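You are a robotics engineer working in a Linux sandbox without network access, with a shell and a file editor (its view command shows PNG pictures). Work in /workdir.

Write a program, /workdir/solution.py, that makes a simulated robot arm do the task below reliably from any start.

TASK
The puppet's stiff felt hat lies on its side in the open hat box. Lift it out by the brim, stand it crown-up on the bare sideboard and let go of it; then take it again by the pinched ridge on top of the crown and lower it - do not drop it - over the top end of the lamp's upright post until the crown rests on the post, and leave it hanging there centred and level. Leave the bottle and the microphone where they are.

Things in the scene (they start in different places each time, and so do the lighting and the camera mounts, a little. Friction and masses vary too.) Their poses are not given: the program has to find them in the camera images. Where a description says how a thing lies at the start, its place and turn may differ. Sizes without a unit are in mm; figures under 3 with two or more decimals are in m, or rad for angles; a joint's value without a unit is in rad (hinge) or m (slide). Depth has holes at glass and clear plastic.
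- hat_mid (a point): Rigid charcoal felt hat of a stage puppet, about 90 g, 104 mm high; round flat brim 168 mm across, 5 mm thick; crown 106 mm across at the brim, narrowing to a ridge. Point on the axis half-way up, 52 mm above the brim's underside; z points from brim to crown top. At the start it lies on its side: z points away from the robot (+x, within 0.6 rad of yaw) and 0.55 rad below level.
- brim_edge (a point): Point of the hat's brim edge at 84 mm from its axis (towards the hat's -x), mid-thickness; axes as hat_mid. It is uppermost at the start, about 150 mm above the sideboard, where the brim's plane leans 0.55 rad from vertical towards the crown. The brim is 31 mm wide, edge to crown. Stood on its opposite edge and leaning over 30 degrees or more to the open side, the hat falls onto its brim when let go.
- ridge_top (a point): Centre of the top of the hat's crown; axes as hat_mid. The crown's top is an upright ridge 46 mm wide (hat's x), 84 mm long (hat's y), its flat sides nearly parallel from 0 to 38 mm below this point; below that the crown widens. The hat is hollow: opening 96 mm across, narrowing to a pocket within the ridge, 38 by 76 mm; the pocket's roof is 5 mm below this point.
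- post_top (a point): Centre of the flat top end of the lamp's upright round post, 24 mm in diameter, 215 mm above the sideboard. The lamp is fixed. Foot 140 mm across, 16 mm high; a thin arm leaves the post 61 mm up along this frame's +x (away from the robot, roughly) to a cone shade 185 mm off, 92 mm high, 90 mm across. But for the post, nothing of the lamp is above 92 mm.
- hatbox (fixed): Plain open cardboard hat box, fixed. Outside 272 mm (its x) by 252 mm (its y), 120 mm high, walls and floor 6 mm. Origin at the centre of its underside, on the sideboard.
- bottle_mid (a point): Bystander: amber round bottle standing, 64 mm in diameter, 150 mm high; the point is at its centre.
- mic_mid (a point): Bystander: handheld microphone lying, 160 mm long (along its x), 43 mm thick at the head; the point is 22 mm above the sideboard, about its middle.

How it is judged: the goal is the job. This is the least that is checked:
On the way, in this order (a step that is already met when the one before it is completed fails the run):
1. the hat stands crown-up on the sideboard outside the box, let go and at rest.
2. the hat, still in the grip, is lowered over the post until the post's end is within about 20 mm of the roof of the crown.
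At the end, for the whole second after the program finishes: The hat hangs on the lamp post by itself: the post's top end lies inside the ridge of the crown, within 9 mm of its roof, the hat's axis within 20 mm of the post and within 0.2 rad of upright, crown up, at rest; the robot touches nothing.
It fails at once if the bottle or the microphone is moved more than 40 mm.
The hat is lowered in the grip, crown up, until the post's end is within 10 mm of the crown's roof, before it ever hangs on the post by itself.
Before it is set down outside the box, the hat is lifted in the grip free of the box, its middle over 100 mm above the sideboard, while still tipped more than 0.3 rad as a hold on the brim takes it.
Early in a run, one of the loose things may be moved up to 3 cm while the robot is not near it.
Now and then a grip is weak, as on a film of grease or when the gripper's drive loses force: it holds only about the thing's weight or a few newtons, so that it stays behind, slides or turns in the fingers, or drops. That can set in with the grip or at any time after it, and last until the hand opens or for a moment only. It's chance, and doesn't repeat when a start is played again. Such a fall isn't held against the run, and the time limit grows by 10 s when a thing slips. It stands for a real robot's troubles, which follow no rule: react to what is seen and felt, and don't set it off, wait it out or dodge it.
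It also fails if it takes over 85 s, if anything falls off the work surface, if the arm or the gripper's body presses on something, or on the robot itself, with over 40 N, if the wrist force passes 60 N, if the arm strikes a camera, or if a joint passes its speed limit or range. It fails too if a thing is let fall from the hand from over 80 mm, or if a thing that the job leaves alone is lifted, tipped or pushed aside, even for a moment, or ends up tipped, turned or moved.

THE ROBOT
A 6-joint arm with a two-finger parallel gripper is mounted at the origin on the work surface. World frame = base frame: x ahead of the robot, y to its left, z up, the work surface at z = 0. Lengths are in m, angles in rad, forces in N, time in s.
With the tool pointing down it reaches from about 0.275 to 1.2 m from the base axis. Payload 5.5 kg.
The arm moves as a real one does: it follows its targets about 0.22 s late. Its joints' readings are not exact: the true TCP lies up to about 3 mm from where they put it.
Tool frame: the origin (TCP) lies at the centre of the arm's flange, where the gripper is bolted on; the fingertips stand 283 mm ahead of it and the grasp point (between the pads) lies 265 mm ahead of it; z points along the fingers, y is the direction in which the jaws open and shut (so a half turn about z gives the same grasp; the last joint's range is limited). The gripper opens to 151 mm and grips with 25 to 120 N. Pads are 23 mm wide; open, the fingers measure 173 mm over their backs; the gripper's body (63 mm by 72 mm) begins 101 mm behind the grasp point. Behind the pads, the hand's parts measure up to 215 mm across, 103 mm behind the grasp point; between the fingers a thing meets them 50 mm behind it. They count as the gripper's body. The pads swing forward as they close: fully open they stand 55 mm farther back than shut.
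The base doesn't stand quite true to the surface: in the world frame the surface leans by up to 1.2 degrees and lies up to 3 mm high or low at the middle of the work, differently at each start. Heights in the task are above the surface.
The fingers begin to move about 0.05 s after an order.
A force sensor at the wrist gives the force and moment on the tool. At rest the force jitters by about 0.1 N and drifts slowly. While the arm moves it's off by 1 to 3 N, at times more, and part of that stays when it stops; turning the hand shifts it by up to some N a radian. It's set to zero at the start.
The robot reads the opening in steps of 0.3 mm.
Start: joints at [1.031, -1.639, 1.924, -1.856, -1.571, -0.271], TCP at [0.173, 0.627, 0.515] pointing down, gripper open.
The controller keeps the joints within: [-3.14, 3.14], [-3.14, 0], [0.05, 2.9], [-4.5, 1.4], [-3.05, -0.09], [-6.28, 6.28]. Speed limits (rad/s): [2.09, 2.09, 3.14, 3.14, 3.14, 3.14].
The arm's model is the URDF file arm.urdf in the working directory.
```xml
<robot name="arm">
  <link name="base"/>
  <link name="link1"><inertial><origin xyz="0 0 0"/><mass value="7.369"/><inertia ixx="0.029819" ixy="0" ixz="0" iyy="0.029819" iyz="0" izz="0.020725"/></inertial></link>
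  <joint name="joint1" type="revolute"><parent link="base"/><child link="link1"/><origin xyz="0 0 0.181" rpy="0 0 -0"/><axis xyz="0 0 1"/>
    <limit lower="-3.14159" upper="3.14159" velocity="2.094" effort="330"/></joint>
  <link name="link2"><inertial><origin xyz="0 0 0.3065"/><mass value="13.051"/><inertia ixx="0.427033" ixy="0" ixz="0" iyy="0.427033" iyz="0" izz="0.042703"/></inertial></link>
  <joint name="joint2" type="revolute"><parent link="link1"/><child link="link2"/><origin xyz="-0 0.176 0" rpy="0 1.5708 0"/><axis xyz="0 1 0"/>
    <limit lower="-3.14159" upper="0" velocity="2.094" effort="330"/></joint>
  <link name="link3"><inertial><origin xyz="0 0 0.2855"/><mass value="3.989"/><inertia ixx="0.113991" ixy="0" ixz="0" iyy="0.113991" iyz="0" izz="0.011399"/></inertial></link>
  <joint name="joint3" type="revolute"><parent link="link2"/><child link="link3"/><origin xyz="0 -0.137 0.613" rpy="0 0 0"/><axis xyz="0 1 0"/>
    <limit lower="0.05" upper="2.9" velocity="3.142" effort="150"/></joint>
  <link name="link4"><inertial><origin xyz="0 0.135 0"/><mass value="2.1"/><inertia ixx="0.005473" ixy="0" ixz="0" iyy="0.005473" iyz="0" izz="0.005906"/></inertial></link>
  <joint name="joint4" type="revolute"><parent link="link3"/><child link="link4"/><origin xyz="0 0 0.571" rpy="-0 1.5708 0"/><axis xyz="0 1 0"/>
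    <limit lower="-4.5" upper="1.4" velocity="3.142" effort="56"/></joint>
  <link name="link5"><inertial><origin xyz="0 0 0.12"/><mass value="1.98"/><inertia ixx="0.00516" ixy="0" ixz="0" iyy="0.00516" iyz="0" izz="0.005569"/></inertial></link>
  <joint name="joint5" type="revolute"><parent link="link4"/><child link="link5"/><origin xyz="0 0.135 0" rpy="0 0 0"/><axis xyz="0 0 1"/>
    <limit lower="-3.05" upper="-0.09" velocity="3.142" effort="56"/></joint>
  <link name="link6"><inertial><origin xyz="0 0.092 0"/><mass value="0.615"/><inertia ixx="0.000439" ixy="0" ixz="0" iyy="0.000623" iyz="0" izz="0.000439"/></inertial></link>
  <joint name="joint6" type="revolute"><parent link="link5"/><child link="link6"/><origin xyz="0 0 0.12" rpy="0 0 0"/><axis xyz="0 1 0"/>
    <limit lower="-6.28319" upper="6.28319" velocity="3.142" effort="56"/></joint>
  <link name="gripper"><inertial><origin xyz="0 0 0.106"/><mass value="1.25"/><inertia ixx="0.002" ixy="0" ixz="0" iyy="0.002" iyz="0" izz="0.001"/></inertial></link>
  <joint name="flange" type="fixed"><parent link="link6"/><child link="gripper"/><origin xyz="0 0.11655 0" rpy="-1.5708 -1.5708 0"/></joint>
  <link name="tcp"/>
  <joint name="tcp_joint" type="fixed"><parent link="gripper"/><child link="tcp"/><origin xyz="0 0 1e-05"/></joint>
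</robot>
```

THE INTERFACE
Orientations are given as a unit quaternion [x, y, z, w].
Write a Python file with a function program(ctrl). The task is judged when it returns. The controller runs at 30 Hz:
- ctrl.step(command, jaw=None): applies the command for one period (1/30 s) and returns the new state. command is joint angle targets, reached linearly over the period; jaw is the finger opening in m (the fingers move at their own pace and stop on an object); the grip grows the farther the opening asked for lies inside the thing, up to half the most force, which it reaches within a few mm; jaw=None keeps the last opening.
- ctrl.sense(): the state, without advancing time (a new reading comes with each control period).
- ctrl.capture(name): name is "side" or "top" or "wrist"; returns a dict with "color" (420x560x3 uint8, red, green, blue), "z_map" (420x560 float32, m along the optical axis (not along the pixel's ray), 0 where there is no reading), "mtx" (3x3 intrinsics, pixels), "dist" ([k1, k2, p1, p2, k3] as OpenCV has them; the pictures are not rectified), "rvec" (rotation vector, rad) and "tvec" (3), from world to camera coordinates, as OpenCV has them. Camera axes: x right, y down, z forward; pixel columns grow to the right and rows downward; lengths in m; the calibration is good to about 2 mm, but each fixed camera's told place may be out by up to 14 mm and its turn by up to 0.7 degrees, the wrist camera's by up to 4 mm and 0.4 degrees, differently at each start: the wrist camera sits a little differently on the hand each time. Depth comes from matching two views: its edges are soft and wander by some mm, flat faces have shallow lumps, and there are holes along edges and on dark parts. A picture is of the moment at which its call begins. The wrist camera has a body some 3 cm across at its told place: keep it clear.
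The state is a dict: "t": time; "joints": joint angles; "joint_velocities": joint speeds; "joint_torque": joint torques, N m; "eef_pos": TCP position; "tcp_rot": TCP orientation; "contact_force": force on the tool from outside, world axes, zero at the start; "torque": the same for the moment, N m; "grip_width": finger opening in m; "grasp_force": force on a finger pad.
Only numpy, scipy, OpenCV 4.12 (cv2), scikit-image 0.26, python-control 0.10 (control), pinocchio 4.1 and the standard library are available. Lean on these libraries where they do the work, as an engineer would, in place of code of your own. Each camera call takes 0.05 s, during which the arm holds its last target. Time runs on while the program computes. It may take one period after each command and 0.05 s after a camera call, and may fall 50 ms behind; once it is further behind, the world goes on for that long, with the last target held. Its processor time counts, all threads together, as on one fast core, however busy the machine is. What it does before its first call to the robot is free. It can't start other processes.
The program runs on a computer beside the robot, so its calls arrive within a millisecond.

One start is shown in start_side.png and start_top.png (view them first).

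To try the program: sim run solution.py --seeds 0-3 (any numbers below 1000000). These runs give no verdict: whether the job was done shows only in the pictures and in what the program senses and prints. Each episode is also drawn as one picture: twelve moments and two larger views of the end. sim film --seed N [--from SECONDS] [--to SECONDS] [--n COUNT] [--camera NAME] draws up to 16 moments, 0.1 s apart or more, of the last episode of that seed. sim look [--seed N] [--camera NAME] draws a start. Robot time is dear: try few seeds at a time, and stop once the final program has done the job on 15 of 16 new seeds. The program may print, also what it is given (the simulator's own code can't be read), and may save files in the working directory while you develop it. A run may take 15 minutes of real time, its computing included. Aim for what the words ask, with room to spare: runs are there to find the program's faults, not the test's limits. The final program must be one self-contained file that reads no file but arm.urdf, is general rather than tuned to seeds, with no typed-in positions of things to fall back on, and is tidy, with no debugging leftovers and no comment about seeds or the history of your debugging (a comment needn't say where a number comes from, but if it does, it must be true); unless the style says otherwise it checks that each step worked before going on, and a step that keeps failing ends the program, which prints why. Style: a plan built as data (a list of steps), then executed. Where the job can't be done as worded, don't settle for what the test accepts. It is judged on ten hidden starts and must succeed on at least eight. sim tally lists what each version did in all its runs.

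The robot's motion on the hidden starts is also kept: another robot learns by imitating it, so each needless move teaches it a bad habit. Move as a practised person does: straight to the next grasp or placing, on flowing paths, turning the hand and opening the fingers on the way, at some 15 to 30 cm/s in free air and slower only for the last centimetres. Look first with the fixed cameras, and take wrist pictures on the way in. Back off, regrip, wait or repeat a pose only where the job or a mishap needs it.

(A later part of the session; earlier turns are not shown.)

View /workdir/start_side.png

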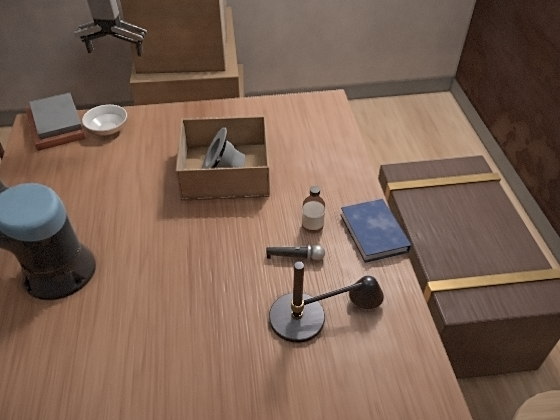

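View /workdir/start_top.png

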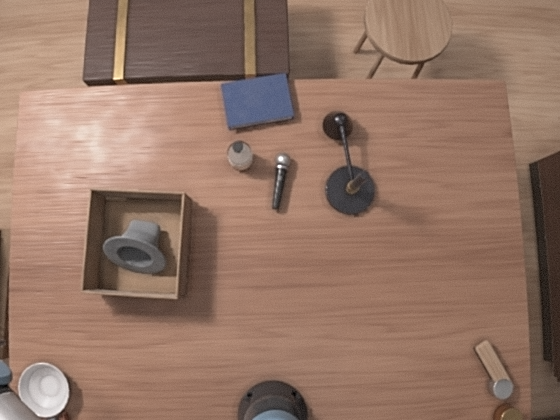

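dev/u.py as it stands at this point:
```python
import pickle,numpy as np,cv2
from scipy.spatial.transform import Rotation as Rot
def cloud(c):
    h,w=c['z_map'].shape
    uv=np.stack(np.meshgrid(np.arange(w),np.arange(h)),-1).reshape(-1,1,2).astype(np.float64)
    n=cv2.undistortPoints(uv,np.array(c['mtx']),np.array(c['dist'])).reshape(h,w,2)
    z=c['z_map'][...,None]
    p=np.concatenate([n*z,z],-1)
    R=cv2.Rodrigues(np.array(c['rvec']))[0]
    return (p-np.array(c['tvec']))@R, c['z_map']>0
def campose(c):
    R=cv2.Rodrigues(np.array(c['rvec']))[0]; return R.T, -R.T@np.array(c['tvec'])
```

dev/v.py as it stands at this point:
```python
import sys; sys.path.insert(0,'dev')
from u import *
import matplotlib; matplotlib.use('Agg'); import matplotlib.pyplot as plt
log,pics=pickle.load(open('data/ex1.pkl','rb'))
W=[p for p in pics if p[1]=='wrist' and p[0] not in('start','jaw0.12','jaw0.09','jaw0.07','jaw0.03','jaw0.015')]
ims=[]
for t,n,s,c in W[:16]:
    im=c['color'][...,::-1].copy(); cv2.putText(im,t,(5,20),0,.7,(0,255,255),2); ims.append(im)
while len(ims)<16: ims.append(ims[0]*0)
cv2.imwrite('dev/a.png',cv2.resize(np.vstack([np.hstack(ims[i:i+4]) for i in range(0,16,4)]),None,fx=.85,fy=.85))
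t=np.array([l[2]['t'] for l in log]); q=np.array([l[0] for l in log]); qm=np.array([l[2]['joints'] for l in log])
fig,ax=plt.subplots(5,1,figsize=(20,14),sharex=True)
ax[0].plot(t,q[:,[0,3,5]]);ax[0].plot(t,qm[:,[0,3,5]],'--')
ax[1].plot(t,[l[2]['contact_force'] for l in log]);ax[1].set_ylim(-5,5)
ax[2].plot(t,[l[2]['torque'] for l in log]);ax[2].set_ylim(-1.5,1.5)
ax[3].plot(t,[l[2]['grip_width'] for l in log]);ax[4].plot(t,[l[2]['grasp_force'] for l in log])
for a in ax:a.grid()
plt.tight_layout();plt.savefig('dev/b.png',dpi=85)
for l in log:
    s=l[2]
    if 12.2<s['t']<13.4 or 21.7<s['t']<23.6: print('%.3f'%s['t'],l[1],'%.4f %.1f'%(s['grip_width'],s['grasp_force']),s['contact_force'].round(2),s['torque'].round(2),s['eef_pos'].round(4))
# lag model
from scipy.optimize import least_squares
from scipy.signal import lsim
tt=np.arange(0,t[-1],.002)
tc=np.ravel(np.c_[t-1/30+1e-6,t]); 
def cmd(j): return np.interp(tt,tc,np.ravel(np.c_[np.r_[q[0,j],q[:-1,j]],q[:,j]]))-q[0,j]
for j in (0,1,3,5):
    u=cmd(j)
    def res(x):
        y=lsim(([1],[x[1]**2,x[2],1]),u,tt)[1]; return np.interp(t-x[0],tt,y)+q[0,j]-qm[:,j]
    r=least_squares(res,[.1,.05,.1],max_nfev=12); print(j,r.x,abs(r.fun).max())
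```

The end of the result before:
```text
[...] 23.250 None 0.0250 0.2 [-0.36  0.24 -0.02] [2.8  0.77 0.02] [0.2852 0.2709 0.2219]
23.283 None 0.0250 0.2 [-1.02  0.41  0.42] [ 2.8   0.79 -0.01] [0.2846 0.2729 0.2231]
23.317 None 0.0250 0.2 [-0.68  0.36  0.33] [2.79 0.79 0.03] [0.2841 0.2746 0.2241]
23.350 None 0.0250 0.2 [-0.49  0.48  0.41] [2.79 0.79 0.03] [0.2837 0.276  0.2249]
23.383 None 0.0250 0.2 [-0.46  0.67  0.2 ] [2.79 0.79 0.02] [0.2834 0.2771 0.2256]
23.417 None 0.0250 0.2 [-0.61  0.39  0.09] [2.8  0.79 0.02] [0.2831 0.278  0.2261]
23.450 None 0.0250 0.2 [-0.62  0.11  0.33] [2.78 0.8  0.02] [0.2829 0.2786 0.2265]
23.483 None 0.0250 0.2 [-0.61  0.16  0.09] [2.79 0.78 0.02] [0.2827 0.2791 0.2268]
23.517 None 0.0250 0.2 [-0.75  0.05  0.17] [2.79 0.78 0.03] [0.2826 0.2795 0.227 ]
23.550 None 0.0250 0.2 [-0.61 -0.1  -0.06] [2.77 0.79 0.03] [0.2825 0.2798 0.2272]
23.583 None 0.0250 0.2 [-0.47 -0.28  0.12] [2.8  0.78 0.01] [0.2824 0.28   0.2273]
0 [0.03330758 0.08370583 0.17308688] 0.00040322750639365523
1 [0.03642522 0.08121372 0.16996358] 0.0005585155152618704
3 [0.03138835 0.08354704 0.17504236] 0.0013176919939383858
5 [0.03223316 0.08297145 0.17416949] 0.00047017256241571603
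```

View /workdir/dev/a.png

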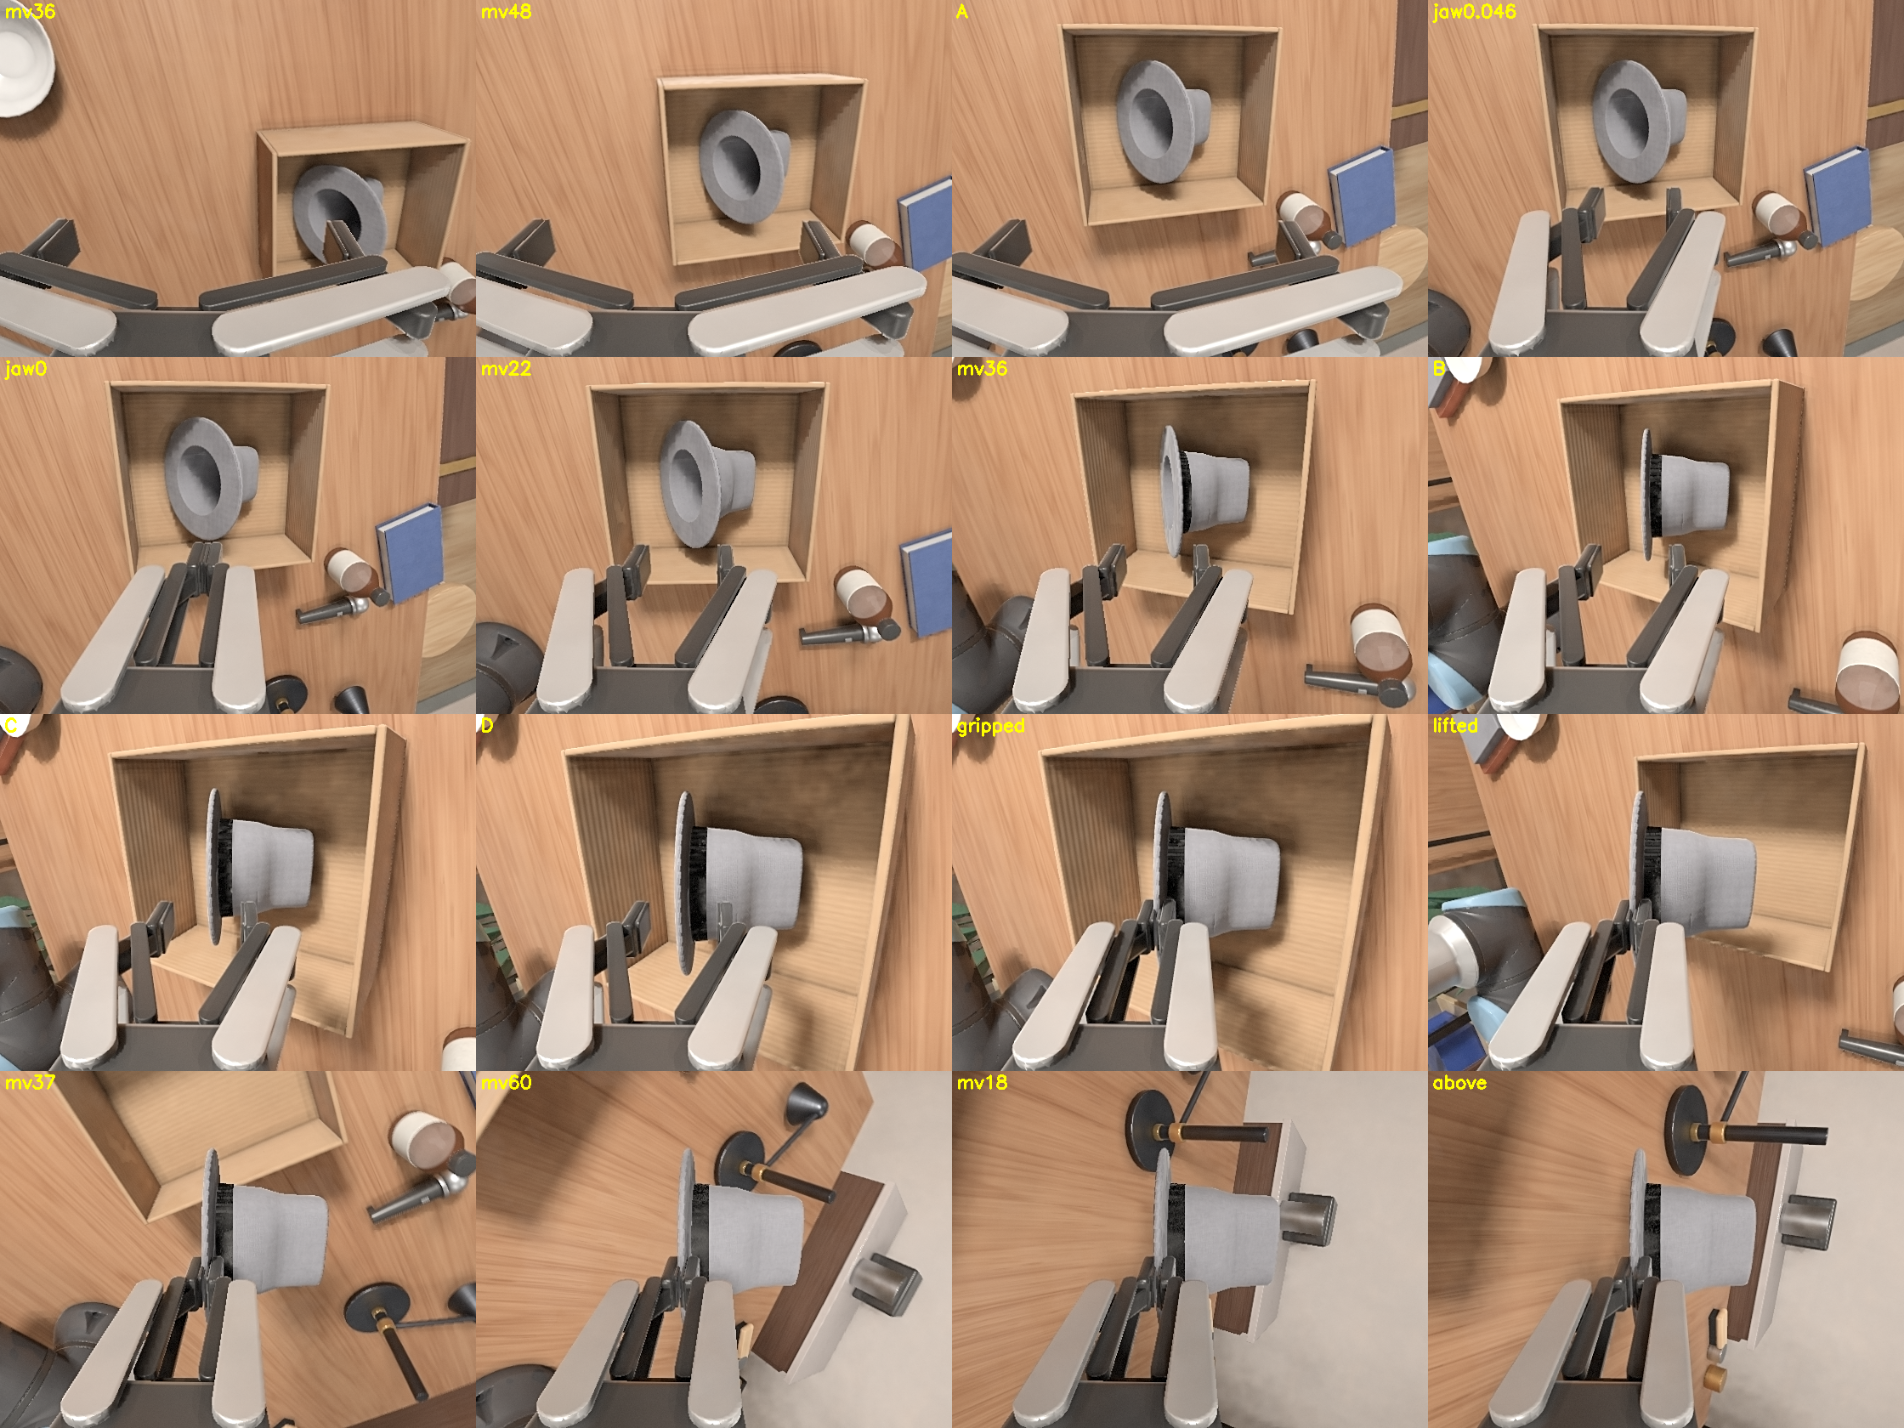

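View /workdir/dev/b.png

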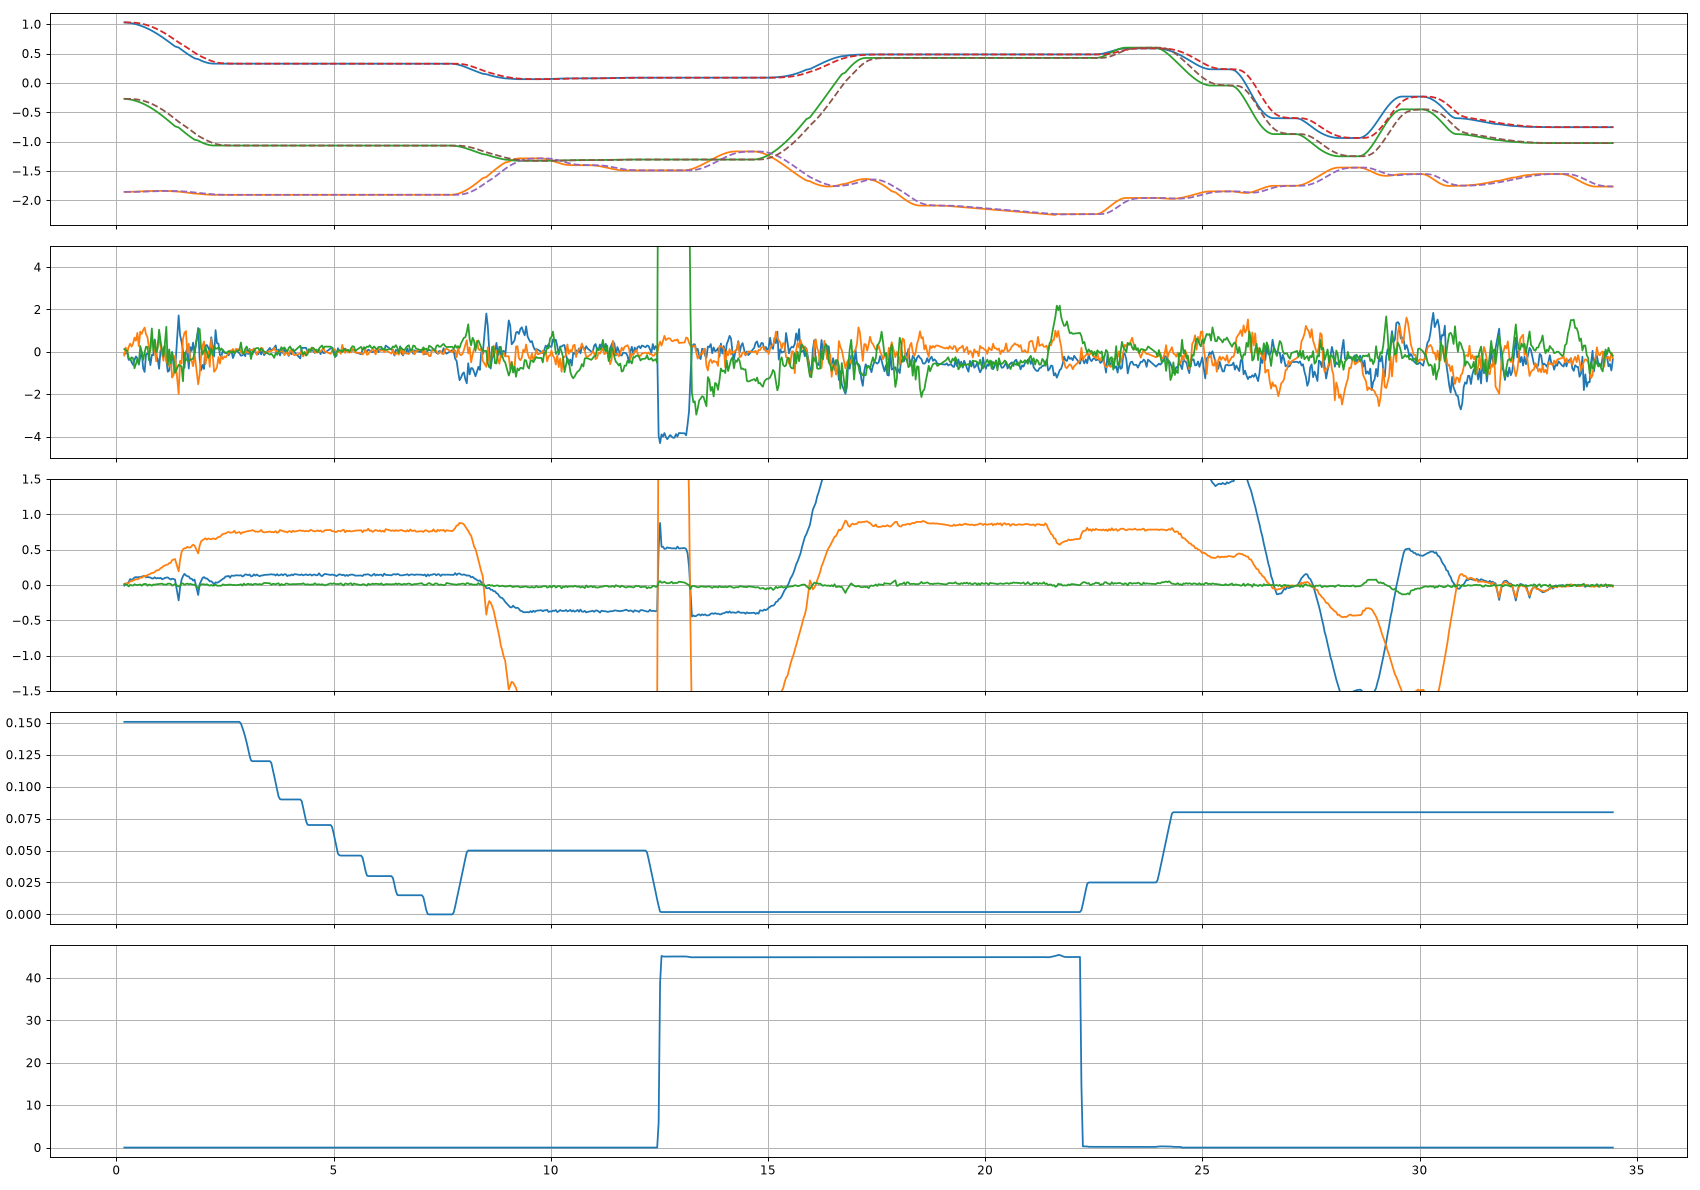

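```bash
cd /workdir; sim film --seed 2 --from 22 --to 25.2 --n 12 --camera wrist; cat > dev/v.py <<'E'
import sys; sys.path.insert(0,'dev')
from u import *
import matplotlib; matplotlib.use('Agg'); import matplotlib.pyplot as plt
log,pics=pickle.load(open('data/ex1.pkl','rb'))
W={p[0]:p for p in pics if p[1]=='wrist'}
fig,ax=plt.subplots(3,5,figsize=(24,15)); ax=ax.ravel()
def good(c):
    z=c['z_map']; k=np.ones((5,5),np.uint8); return (cv2.dilate(z,k)-cv2.erode(z,k)<.012)&(z>0)
for i,t in enumerate(['A','jaw0.12','jaw0.09','jaw0.07','jaw0.046','jaw0.03','jaw0.015','jaw0','lifted','above']):
    _,_,s,c=W[t]; P,ok=cloud(c); Rt=Rot.from_quat(s['tcp_rot']).as_matrix(); Q=(P-s['eef_pos'])@Rt*1000
    m=ok&(Q[...,2]<(300 if i<8 else 450))&good(c)
    ax[i].scatter(Q[m][:,1],Q[m][:,2],c=Q[m][:,0],s=1,cmap='turbo',vmin=-10,vmax=50); ax[i].set_title(t);ax[i].set_aspect(1);ax[i].grid();ax[i].set_xlim(-120,120)
    if i==8:
        for k,(lo,hi) in enumerate([(10,16),(25,30),(42,47),(62,67),(90,95)]):
            mm=m&(Q[...,1]>lo)&(Q[...,1]<hi)&(Q[...,2]>285); ax[10+k].plot(Q[mm][:,0],Q[mm][:,2],'.',ms=2);ax[10+k].set_aspect(1);ax[10+k].grid();ax[10+k].set_xlim(-60,60);ax[10+k].set_ylim(280,380)
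plt.tight_layout();plt.savefig('dev/a.png',dpi=80)
E
python3 dev/v.py
```

View /workdir/dev/a.png

```text
picture: /workdir/pics/part_0_2.png
```

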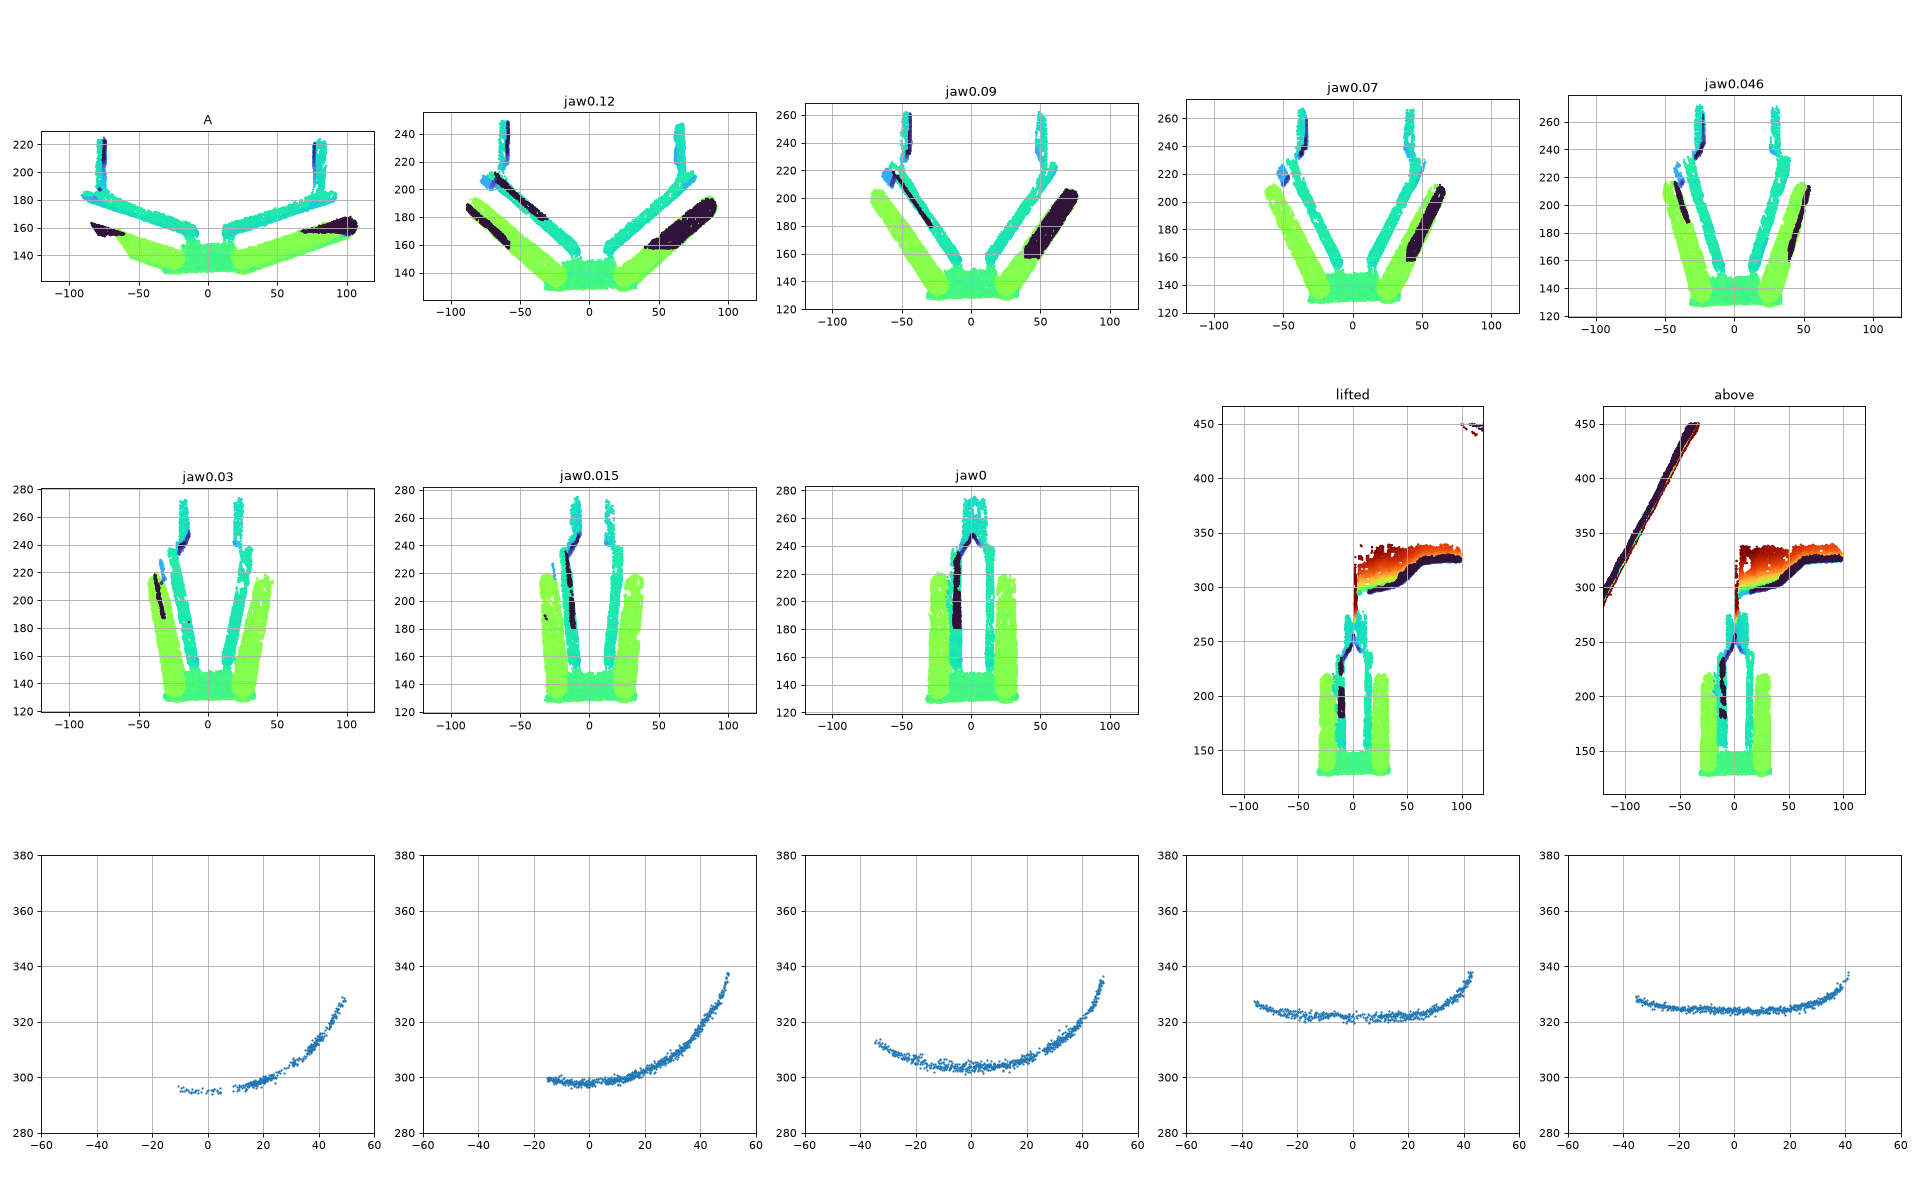

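View /workdir/pics/part_0_2.png

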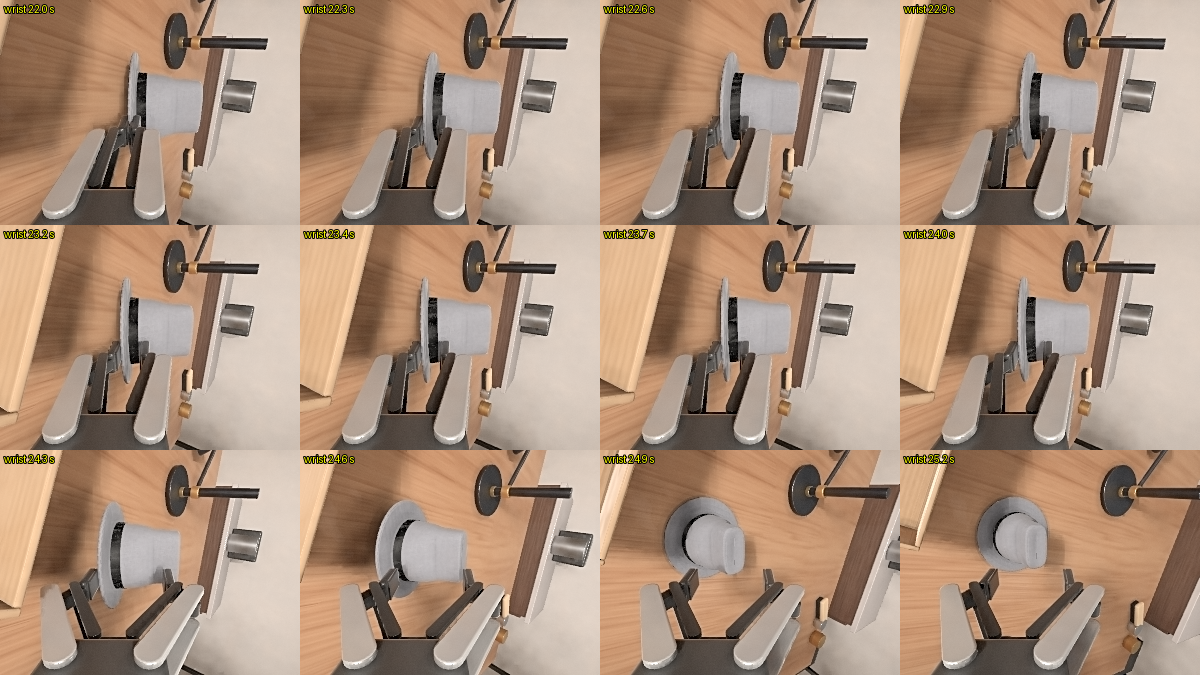

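```bash
cd /workdir; cat > dev/perc.py <<'E'
import cv2, numpy as np, pinocchio as pin
from scipy import ndimage
from scipy.spatial.transform import Rotation
OUTSIDE=[(5,84,84,2),(5,53,53,2),(45,44,48.5,2.2),(65,26,44,3.5),(100,23,42,4),(104,20,39,4),(104,.5,.5,4)]
INSIDE=[(0,84,84,2),(0,48,48,2),(43,40,44.5,2.2),(63,22,40,3.5),(99,19,38,4),(99,.5,.5,4)]
def unit(v): return v/np.linalg.norm(v,axis=-1,keepdims=True)
def frame(R,p):
    T=np.eye(4);T[:3,:3]=R;T[:3,3]=p;return T
def skin(sections,sign):
    angle=np.linspace(0,2*np.pi,300,endpoint=False); c,s=np.cos(angle),np.sin(angle)
    rings=[]
    for z,a,b,n in sections:
        r=(abs(c/a)**n+abs(s/b)**n)**(-1/n); rings.append(np.c_[r*c,r*s,np.full_like(r,z)]/1000)
    P,N=[],[]
    for lo,hi in zip(rings,rings[1:]):
        for u in np.linspace(0,1,int(np.abs(hi-lo).max()/.0012)+2):
            ring=lo+u*(hi-lo); P.append(ring); N.append(sign*unit(np.cross(np.roll(ring,-1,0)-np.roll(ring,1,0),hi-lo)))
    return np.vstack(P),np.vstack(N)
class Hat:
    LO=np.array([-.14,-.14,-.06]); CELL=.002; SHAPE=(140,140,112)
    def __init__(s,out=OUTSIDE,ins=INSIDE):
        sk=[skin(out,1),skin(ins,-1)]
        s.P=np.vstack([k[0] for k in sk]); s.N=np.vstack([k[1] for k in sk]); s.near=[]; first=0
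        for P,_ in sk:
            own=np.full(s.SHAPE,-1,np.int32); own[s.cell(P)]=first+np.arange(len(P)); first+=len(P)
            s.near.append(own[tuple(ndimage.distance_transform_edt(own<0,return_distances=False,return_indices=True))])
        s.near=np.array(s.near); s.split=len(sk[0][0])
        a=np.linspace(0,2*np.pi,120,endpoint=False); s.out=np.c_[np.cos(a),np.sin(a),0*a]; s.rim=s.out*.0815+[0,0,.0025]
    def cell(s,p): return tuple(np.clip(((p-s.LO)/s.CELL).astype(int),0,np.array(s.SHAPE)-1).T)
    def fit(s,pose,eye,pts,rays,front,scales,dbg=None):
        for sc in scales:
            R,t=pose[:3,:3],pose[:3,3]; p=(pts-t)@R; e=(eye-t)@R
            idx=s.near[(slice(None),)+s.cell(p)]; d=p-s.P[idx]; n=s.N[idx]
            cost=np.linalg.norm(d,axis=2)+.01*((n*(e-p)).sum(2)<0); k=cost.argmin(0),np.arange(len(p))
            n=n[k]; r=(d[k]*n).sum(1); w=1/(1+(cost[k]/sc)**2)**2
            J=np.c_[n,np.cross(p,n)]
            if dbg is not None: dbg.update(p=p,r=r,w=w,inside=k[0])
            if len(rays):
                v=rays@R; to=s.rim-e; along=v@to.T; miss=(to**2).sum(1)-along**2; j=miss.argmin(1); i=np.arange(len(v))
                m=unit(np.cross(v,np.cross([0,0,1],s.out[j]))); m*=np.sign((m*s.out[j]).sum(1))[:,None]
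                r2=-(m*to[j]).sum(1)-.0025
                w2=(front>along[i,j]-.025)/(1+((np.sqrt(abs(miss[i,j]))-.0025)/sc)**2)**2
                J=np.vstack([J,np.c_[m,np.cross(s.rim[j],m)]]); r=np.r_[r,r2]; w=np.r_[w,w2]
                if dbg is not None: dbg.update(r2=r2,w2=w2)
            H=J.T@(J*w[:,None])+np.diag([.3]*3+[.001]*3)
            pose=pose@pin.exp6(np.linalg.solve(H,J.T@(w*r))).homogeneous
        return pose
RAYS={}
class View:
    def __init__(s,name,c):
        z=c['z_map']; h,w=z.shape
        if name not in RAYS:
            uv=np.stack(np.meshgrid(np.arange(w),np.arange(h)),-1).reshape(-1,1,2).astype(np.float32)
            RAYS[name]=np.dstack([cv2.undistortPoints(uv,np.array(c['mtx']),np.array(c['dist'])).reshape(h,w,2),np.ones((h,w),np.float32)])
        R=cv2.Rodrigues(np.array(c['rvec']))[0]; s.eye=-R.T@np.array(c['tvec'])
        s.rays=cv2.transform(RAYS[name],R.T); s.P=s.rays*z[...,None]+s.eye.astype(np.float32); s.z=z
        zz=np.where(z>0,z,9).astype(np.float32); k=np.ones((3,3),np.uint8)
        s.smooth=(z>0)&(cv2.dilate(zz,k)-cv2.erode(zz,k)<.025*z); s.front=cv2.erode(zz,np.ones((7,7),np.uint8))
        col=cv2.blur(c['color'],(3,3)).astype(np.float32); s.ch=(col[...,0]-col[...,2])/(col[...,0]+col[...,2]+10)
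        s.grey=(s.ch<.11)&(s.ch>-.07)
    def sample(s,region,n=500):
        g=s.grey.astype(np.uint8); core=cv2.erode(g,np.ones((3,3),np.uint8))>0
        pts=s.P[core&region&s.smooth]; pts=pts[::len(pts)//n+1]
        edge=s.grey&(cv2.erode(g,cv2.getStructuringElement(cv2.MORPH_CROSS,(3,3)))==0)&(cv2.dilate((region&core).astype(np.uint8),np.ones((9,9),np.uint8))>0)
        k=edge.sum()//150+1; rays=s.rays[edge][::k]
        return pts,unit(rays),s.front[edge][::k]*np.linalg.norm(rays,axis=1)
E
cat > dev/v.py <<'E'
import sys,time,pickle; sys.path.insert(0,'dev')
from perc import *
import matplotlib; matplotlib.use('Agg'); import matplotlib.pyplot as plt
np.set_printoptions(precision=4,suppress=True)
log,pics=pickle.load(open('data/ex1.pkl','rb'))
t=time.time(); H=Hat(); print(time.time()-t,len(H.P))
R0=Rotation.from_euler('ZY',[-.22,np.pi/2+.55]).as_matrix(); T0=frame(R0,np.array([0.5087,0.280,0.1547])+R0[:,0]*.084-R0[:,2]*.0025)
def tcp(s): return frame(Rotation.from_quat(s['tcp_rot']).as_matrix(),s['eef_pos'])
allp=[]; inh=None
for tag,n,s,c in pics:
    if (tag,n)==('start','wrist') or (tag.startswith('jaw') and n=='side') or tag in('touch','released'): continue
    t=time.time(); v=View(n,c); T=T0 if inh is None else tcp(s)@inh
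    Q=(v.P-s['eef_pos'])@tcp(s)[:3,:3]
    hand=(Q[...,2]<.232)|((abs(Q[...,0])<.02)&(Q[...,2]<.288)&(abs(Q[...,1])<s['grip_width']/2+.02))
    reg=(np.linalg.norm(v.P-(T@[0,0,.04,1])[:3],axis=2)<.12)&~hand&(v.z>0)
    sm=v.sample(reg); t1=time.time(); dbg={}
    T=H.fit(T,v.eye,*sm,np.geomspace(.02,.003,12),dbg); t2=time.time()
    if tag=='gripped' and n=='side': inh=np.linalg.inv(tcp(s))@last
    last=T
    A=T if inh is None else np.linalg.inv(tcp(s))@T
    print('%-9s %-5s'%(tag,n),'edge',(A@[-.084,0,.0025,1])[:3]*1000,'z',A[:3,2],'y',A[:3,1],'w %.2f w2 %.2f r2 %.1f'%(dbg['w'].mean(),dbg['w2'].mean(),1000*np.average(dbg['r2'],weights=dbg['w2'])),'%.0f %.0f ms'%((t1-t)*1e3,(t2-t1)*1e3))
    if n=='wrist':
        H.fit(T,v.eye,*v.sample(reg,6000),[.003],dbg); allp.append(np.c_[dbg['p']*1000,dbg['r']*1000,dbg['inside']])
A=np.vstack(allp); fig,ax=plt.subplots(2,2,figsize=(20,14))
for k,(a,b) in enumerate(((0,1),(1,0))):
    m=abs(A[:,b])<5; ax[0,k].scatter(A[m,a],A[m,2],s=1,c=A[m,4]); mm=abs(H.P[:,b])<.0005; ax[0,k].plot(H.P[mm,a]*1000,H.P[mm,2]*1000,'r.',ms=1); ax[0,k].set_aspect(1); ax[0,k].grid()
for k in (0,1):
    m=(A[:,4]==k)&(A[:,2]>8); sc=ax[1,k].scatter(np.degrees(np.arctan2(abs(A[m,1]),abs(A[m,0]))),A[m,2],c=A[m,3],s=3,cmap='coolwarm',vmin=-4,vmax=4)
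plt.colorbar(sc);plt.tight_layout();plt.savefig('dev/a.png',dpi=80)
for i in range(6):
    d=pickle.load(open(f'data/s{i}.pkl','rb')); v=View('wrist',d['wrist']); s=d['s']; Q=((v.P-s['eef_pos'])@tcp(s)[:3,:3])[v.smooth]*1000
    m=(Q[:,2]>195)&(Q[:,2]<235)&(abs(Q[:,0])<25); L,Rr=Q[m&(Q[:,1]<0)],Q[m&(Q[:,1]>0)]
    f=lambda X:X[X[:,0]>np.percentile(X[:,0],90)-3]
    print(i,np.median(f(L),0),np.median(f(Rr),0),'mid',(np.median(f(L)[:,1])+np.median(f(Rr)[:,1]))/2,'inner',np.median(L[L[:,0]<3,1]),np.median(Rr[Rr[:,0]<3,1]),np.percentile(Q[m,2],99))
E
OMP_NUM_THREADS=1 python3 dev/v.py
```

View /workdir/dev/a.png

```text
0.5695388317108154 90600
start     top   edge [516.6704 280.9563 166.2553] z [ 0.8373 -0.1661 -0.5208] y [0.2134 0.9765 0.0317] w 0.46 w2 0.39 r2 -0.4 62 12 ms
start     side  edge [517.9932 298.0538 148.6412] z [ 0.8391 -0.1655 -0.5182] y [ 0.16    0.9855 -0.0557] w 0.36 w2 0.11 r2 -1.1 62 10 ms
mv36      wrist edge [507.3841 280.7964 154.5467] z [ 0.8383 -0.1818 -0.514 ] y [ 0.1942  0.9805 -0.0302] w 0.63 w2 0.40 r2 -0.5 59 13 ms
mv48      wrist edge [507.7137 281.0787 154.3617] z [ 0.8386 -0.184  -0.5128] y [ 0.1961  0.9801 -0.031 ] w 0.65 w2 0.61 r2 -0.6 33 12 ms
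A         wrist edge [507.0581 278.2983 154.0508] z [ 0.8373 -0.1884 -0.5132] y [0.2286 0.9734 0.0156] w 0.66 w2 0.64 r2 -0.3 29 12 ms
jaw0.12   wrist edge [507.4555 279.3356 154.0277] z [ 0.8376 -0.1864 -0.5135] y [0.2179 0.976  0.0011] w 0.68 w2 0.64 r2 -0.4 29 12 ms
jaw0.09   wrist edge [507.3733 278.3307 153.9649] z [ 0.8364 -0.1861 -0.5155] y [0.2255 0.9741 0.0143] w 0.67 w2 0.65 r2 -0.4 26 11 ms
jaw0.07   wrist edge [507.1779 278.3458 154.1735] z [ 0.8382 -0.1866 -0.5125] y [0.2248 0.9743 0.013 ] w 0.65 w2 0.65 r2 -0.2 24 10 ms
jaw0.046  wrist edge [507.2503 279.178  154.1636] z [ 0.8379 -0.1872 -0.5127] y [0.2212 0.9752 0.0053] w 0.67 w2 0.63 r2 -0.2 23 11 ms
jaw0.03   wrist edge [507.1113 278.4372 154.0232] z [ 0.8385 -0.187  -0.5118] y [0.2249 0.9743 0.0124] w 0.67 w2 0.65 r2 -0.2 28 11 ms
jaw0.015  wrist edge [507.1339 278.6954 154.124 ] z [ 0.8382 -0.1878 -0.5121] y [0.2241 0.9745 0.0093] w 0.66 w2 0.64 r2 -0.3 32 12 ms
jaw0      wrist edge [506.7722 276.8559 154.0152] z [ 0.8376 -0.1875 -0.5131] y [0.236  0.9713 0.0304] w 0.68 w2 0.60 r2 -0.3 27 13 ms
mv22      wrist edge [507.4058 278.1272 153.4732] z [ 0.8358 -0.1859 -0.5167] y [0.2256 0.9741 0.0143] w 0.64 w2 0.59 r2 -0.4 25 12 ms
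mv36      wrist edge [509.4294 279.5988 153.465 ] z [ 0.8246 -0.1998 -0.5293] y [ 0.2332  0.9724 -0.0039] w 0.62 w2 0.12 r2 -0.8 25 11 ms
B         wrist edge [509.1858 278.8191 154.6374] z [ 0.8182 -0.1847 -0.5445] y [0.2244 0.9745 0.0066] w 0.64 w2 0.26 r2 -0.0 24 11 ms
C         wrist edge [509.3055 278.9647 155.259 ] z [ 0.8166 -0.1823 -0.5476] y [0.2196 0.9756 0.0027] w 0.64 w2 0.27 r2 -0.2 29 13 ms
D         wrist edge [511.0617 279.4992 153.6407] z [ 0.8129 -0.1978 -0.5478] y [ 0.2314  0.9728 -0.0078] w 0.65 w2 0.23 r2 -1.2 27 11 ms
gripped   wrist edge [512.5779 278.1548 152.9255] z [ 0.8101 -0.1822 -0.5573] y [0.223  0.9748 0.0055] w 0.65 w2 0.19 r2 -1.2 28 11 ms
gripped   side  edge [  1.276   10.9111 265.2805] z [0.0051 0.9999 0.0096] y [ 0.9943 -0.004  -0.1068] w 0.38 w2 0.06 r2 -0.9 25 10 ms
lifted    wrist edge [ -0.3804   6.0945 262.4412] z [-0.0324  0.9989  0.0341] y [ 0.9995  0.0326 -0.0055] w 0.63 w2 0.25 r2 -1.4 25 13 ms
lifted    side  edge [ 16.1104   4.9739 262.896 ] z [ 0.0466  0.9987 -0.0228] y [ 0.9973 -0.0452  0.0576] w 0.35 w2 0.18 r2 -1.0 26 10 ms
mv37      wrist edge [ -0.6179   3.5905 261.7315] z [0.0011 0.9993 0.0374] y [ 1.     -0.0012  0.001 ] w 0.65 w2 0.18 r2 -0.1 27 12 ms
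mv60      wrist edge [ -0.8611   3.137  261.7619] z [-0.0069  0.9992  0.0385] y [ 1.      0.0071 -0.0047] w 0.66 w2 0.20 r2 -0.4 26 12 ms
mv18      wrist edge [  0.5901   2.7688 261.5639] z [-0.0044  0.9993  0.0382] y [0.9999 0.0039 0.0127] w 0.65 w2 0.29 r2 -0.0 29 12 ms
above     wrist edge [ -0.9692   2.9605 261.3488] z [0.0039 0.999  0.0435] y [ 1.     -0.0039  0.0001] w 0.66 w2 0.04 r2 -0.4 25 12 ms
above     side  edge [ 22.4859  -7.4518 254.7365] z [0.0313 0.9993 0.0192] y [ 0.9977 -0.0324  0.0592] w 0.30 w2 0.51 r2 -1.3 32 16 ms
above     top   edge [ 11.3053  11.3172 257.4515] z [0.0074 0.9995 0.0297] y [ 0.9997 -0.0067 -0.0235] w 0.43 w2 0.43 r2 -0.8 23 13 ms
0 [  9.8618 -76.1784 206.2452] [ 10.7958  80.4591 206.7641] mid 2.1403706297684337 inner -73.78566741161626 77.19167077851029 221.16524844831508
1 [ 10.7787 -79.8285 207.1034] [ 11.6542  76.4767 206.7305] mid -1.6758948756876606 inner -77.17304187268977 73.24878469427736 222.13109203695498
2 [  9.2495 -76.5829 207.7388] [  9.1359  80.1368 207.3598] mid 1.7769689303187732 inner -74.6551654976148 76.4976698212678 223.4868601757514
3 [ 12.6744 -76.8287 205.7956] [ 13.0057  79.5296 206.2943] mid 1.3504378389371254 inner -74.42634395258887 76.21332900386491 220.69930844495482
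4 [ 12.4203 -77.2236 208.4464] [ 13.273   79.2664 207.3014] mid 1.0214248381283468 inner -74.37390746498608 76.21453856807572 225.28041703955162
5 [ 15.2231 -76.0301 207.7859] [ 15.0529  80.3282 207.8185] mid 2.149064289235511 inner -73.75383422114044 76.82848387478175 224.334542271185
```

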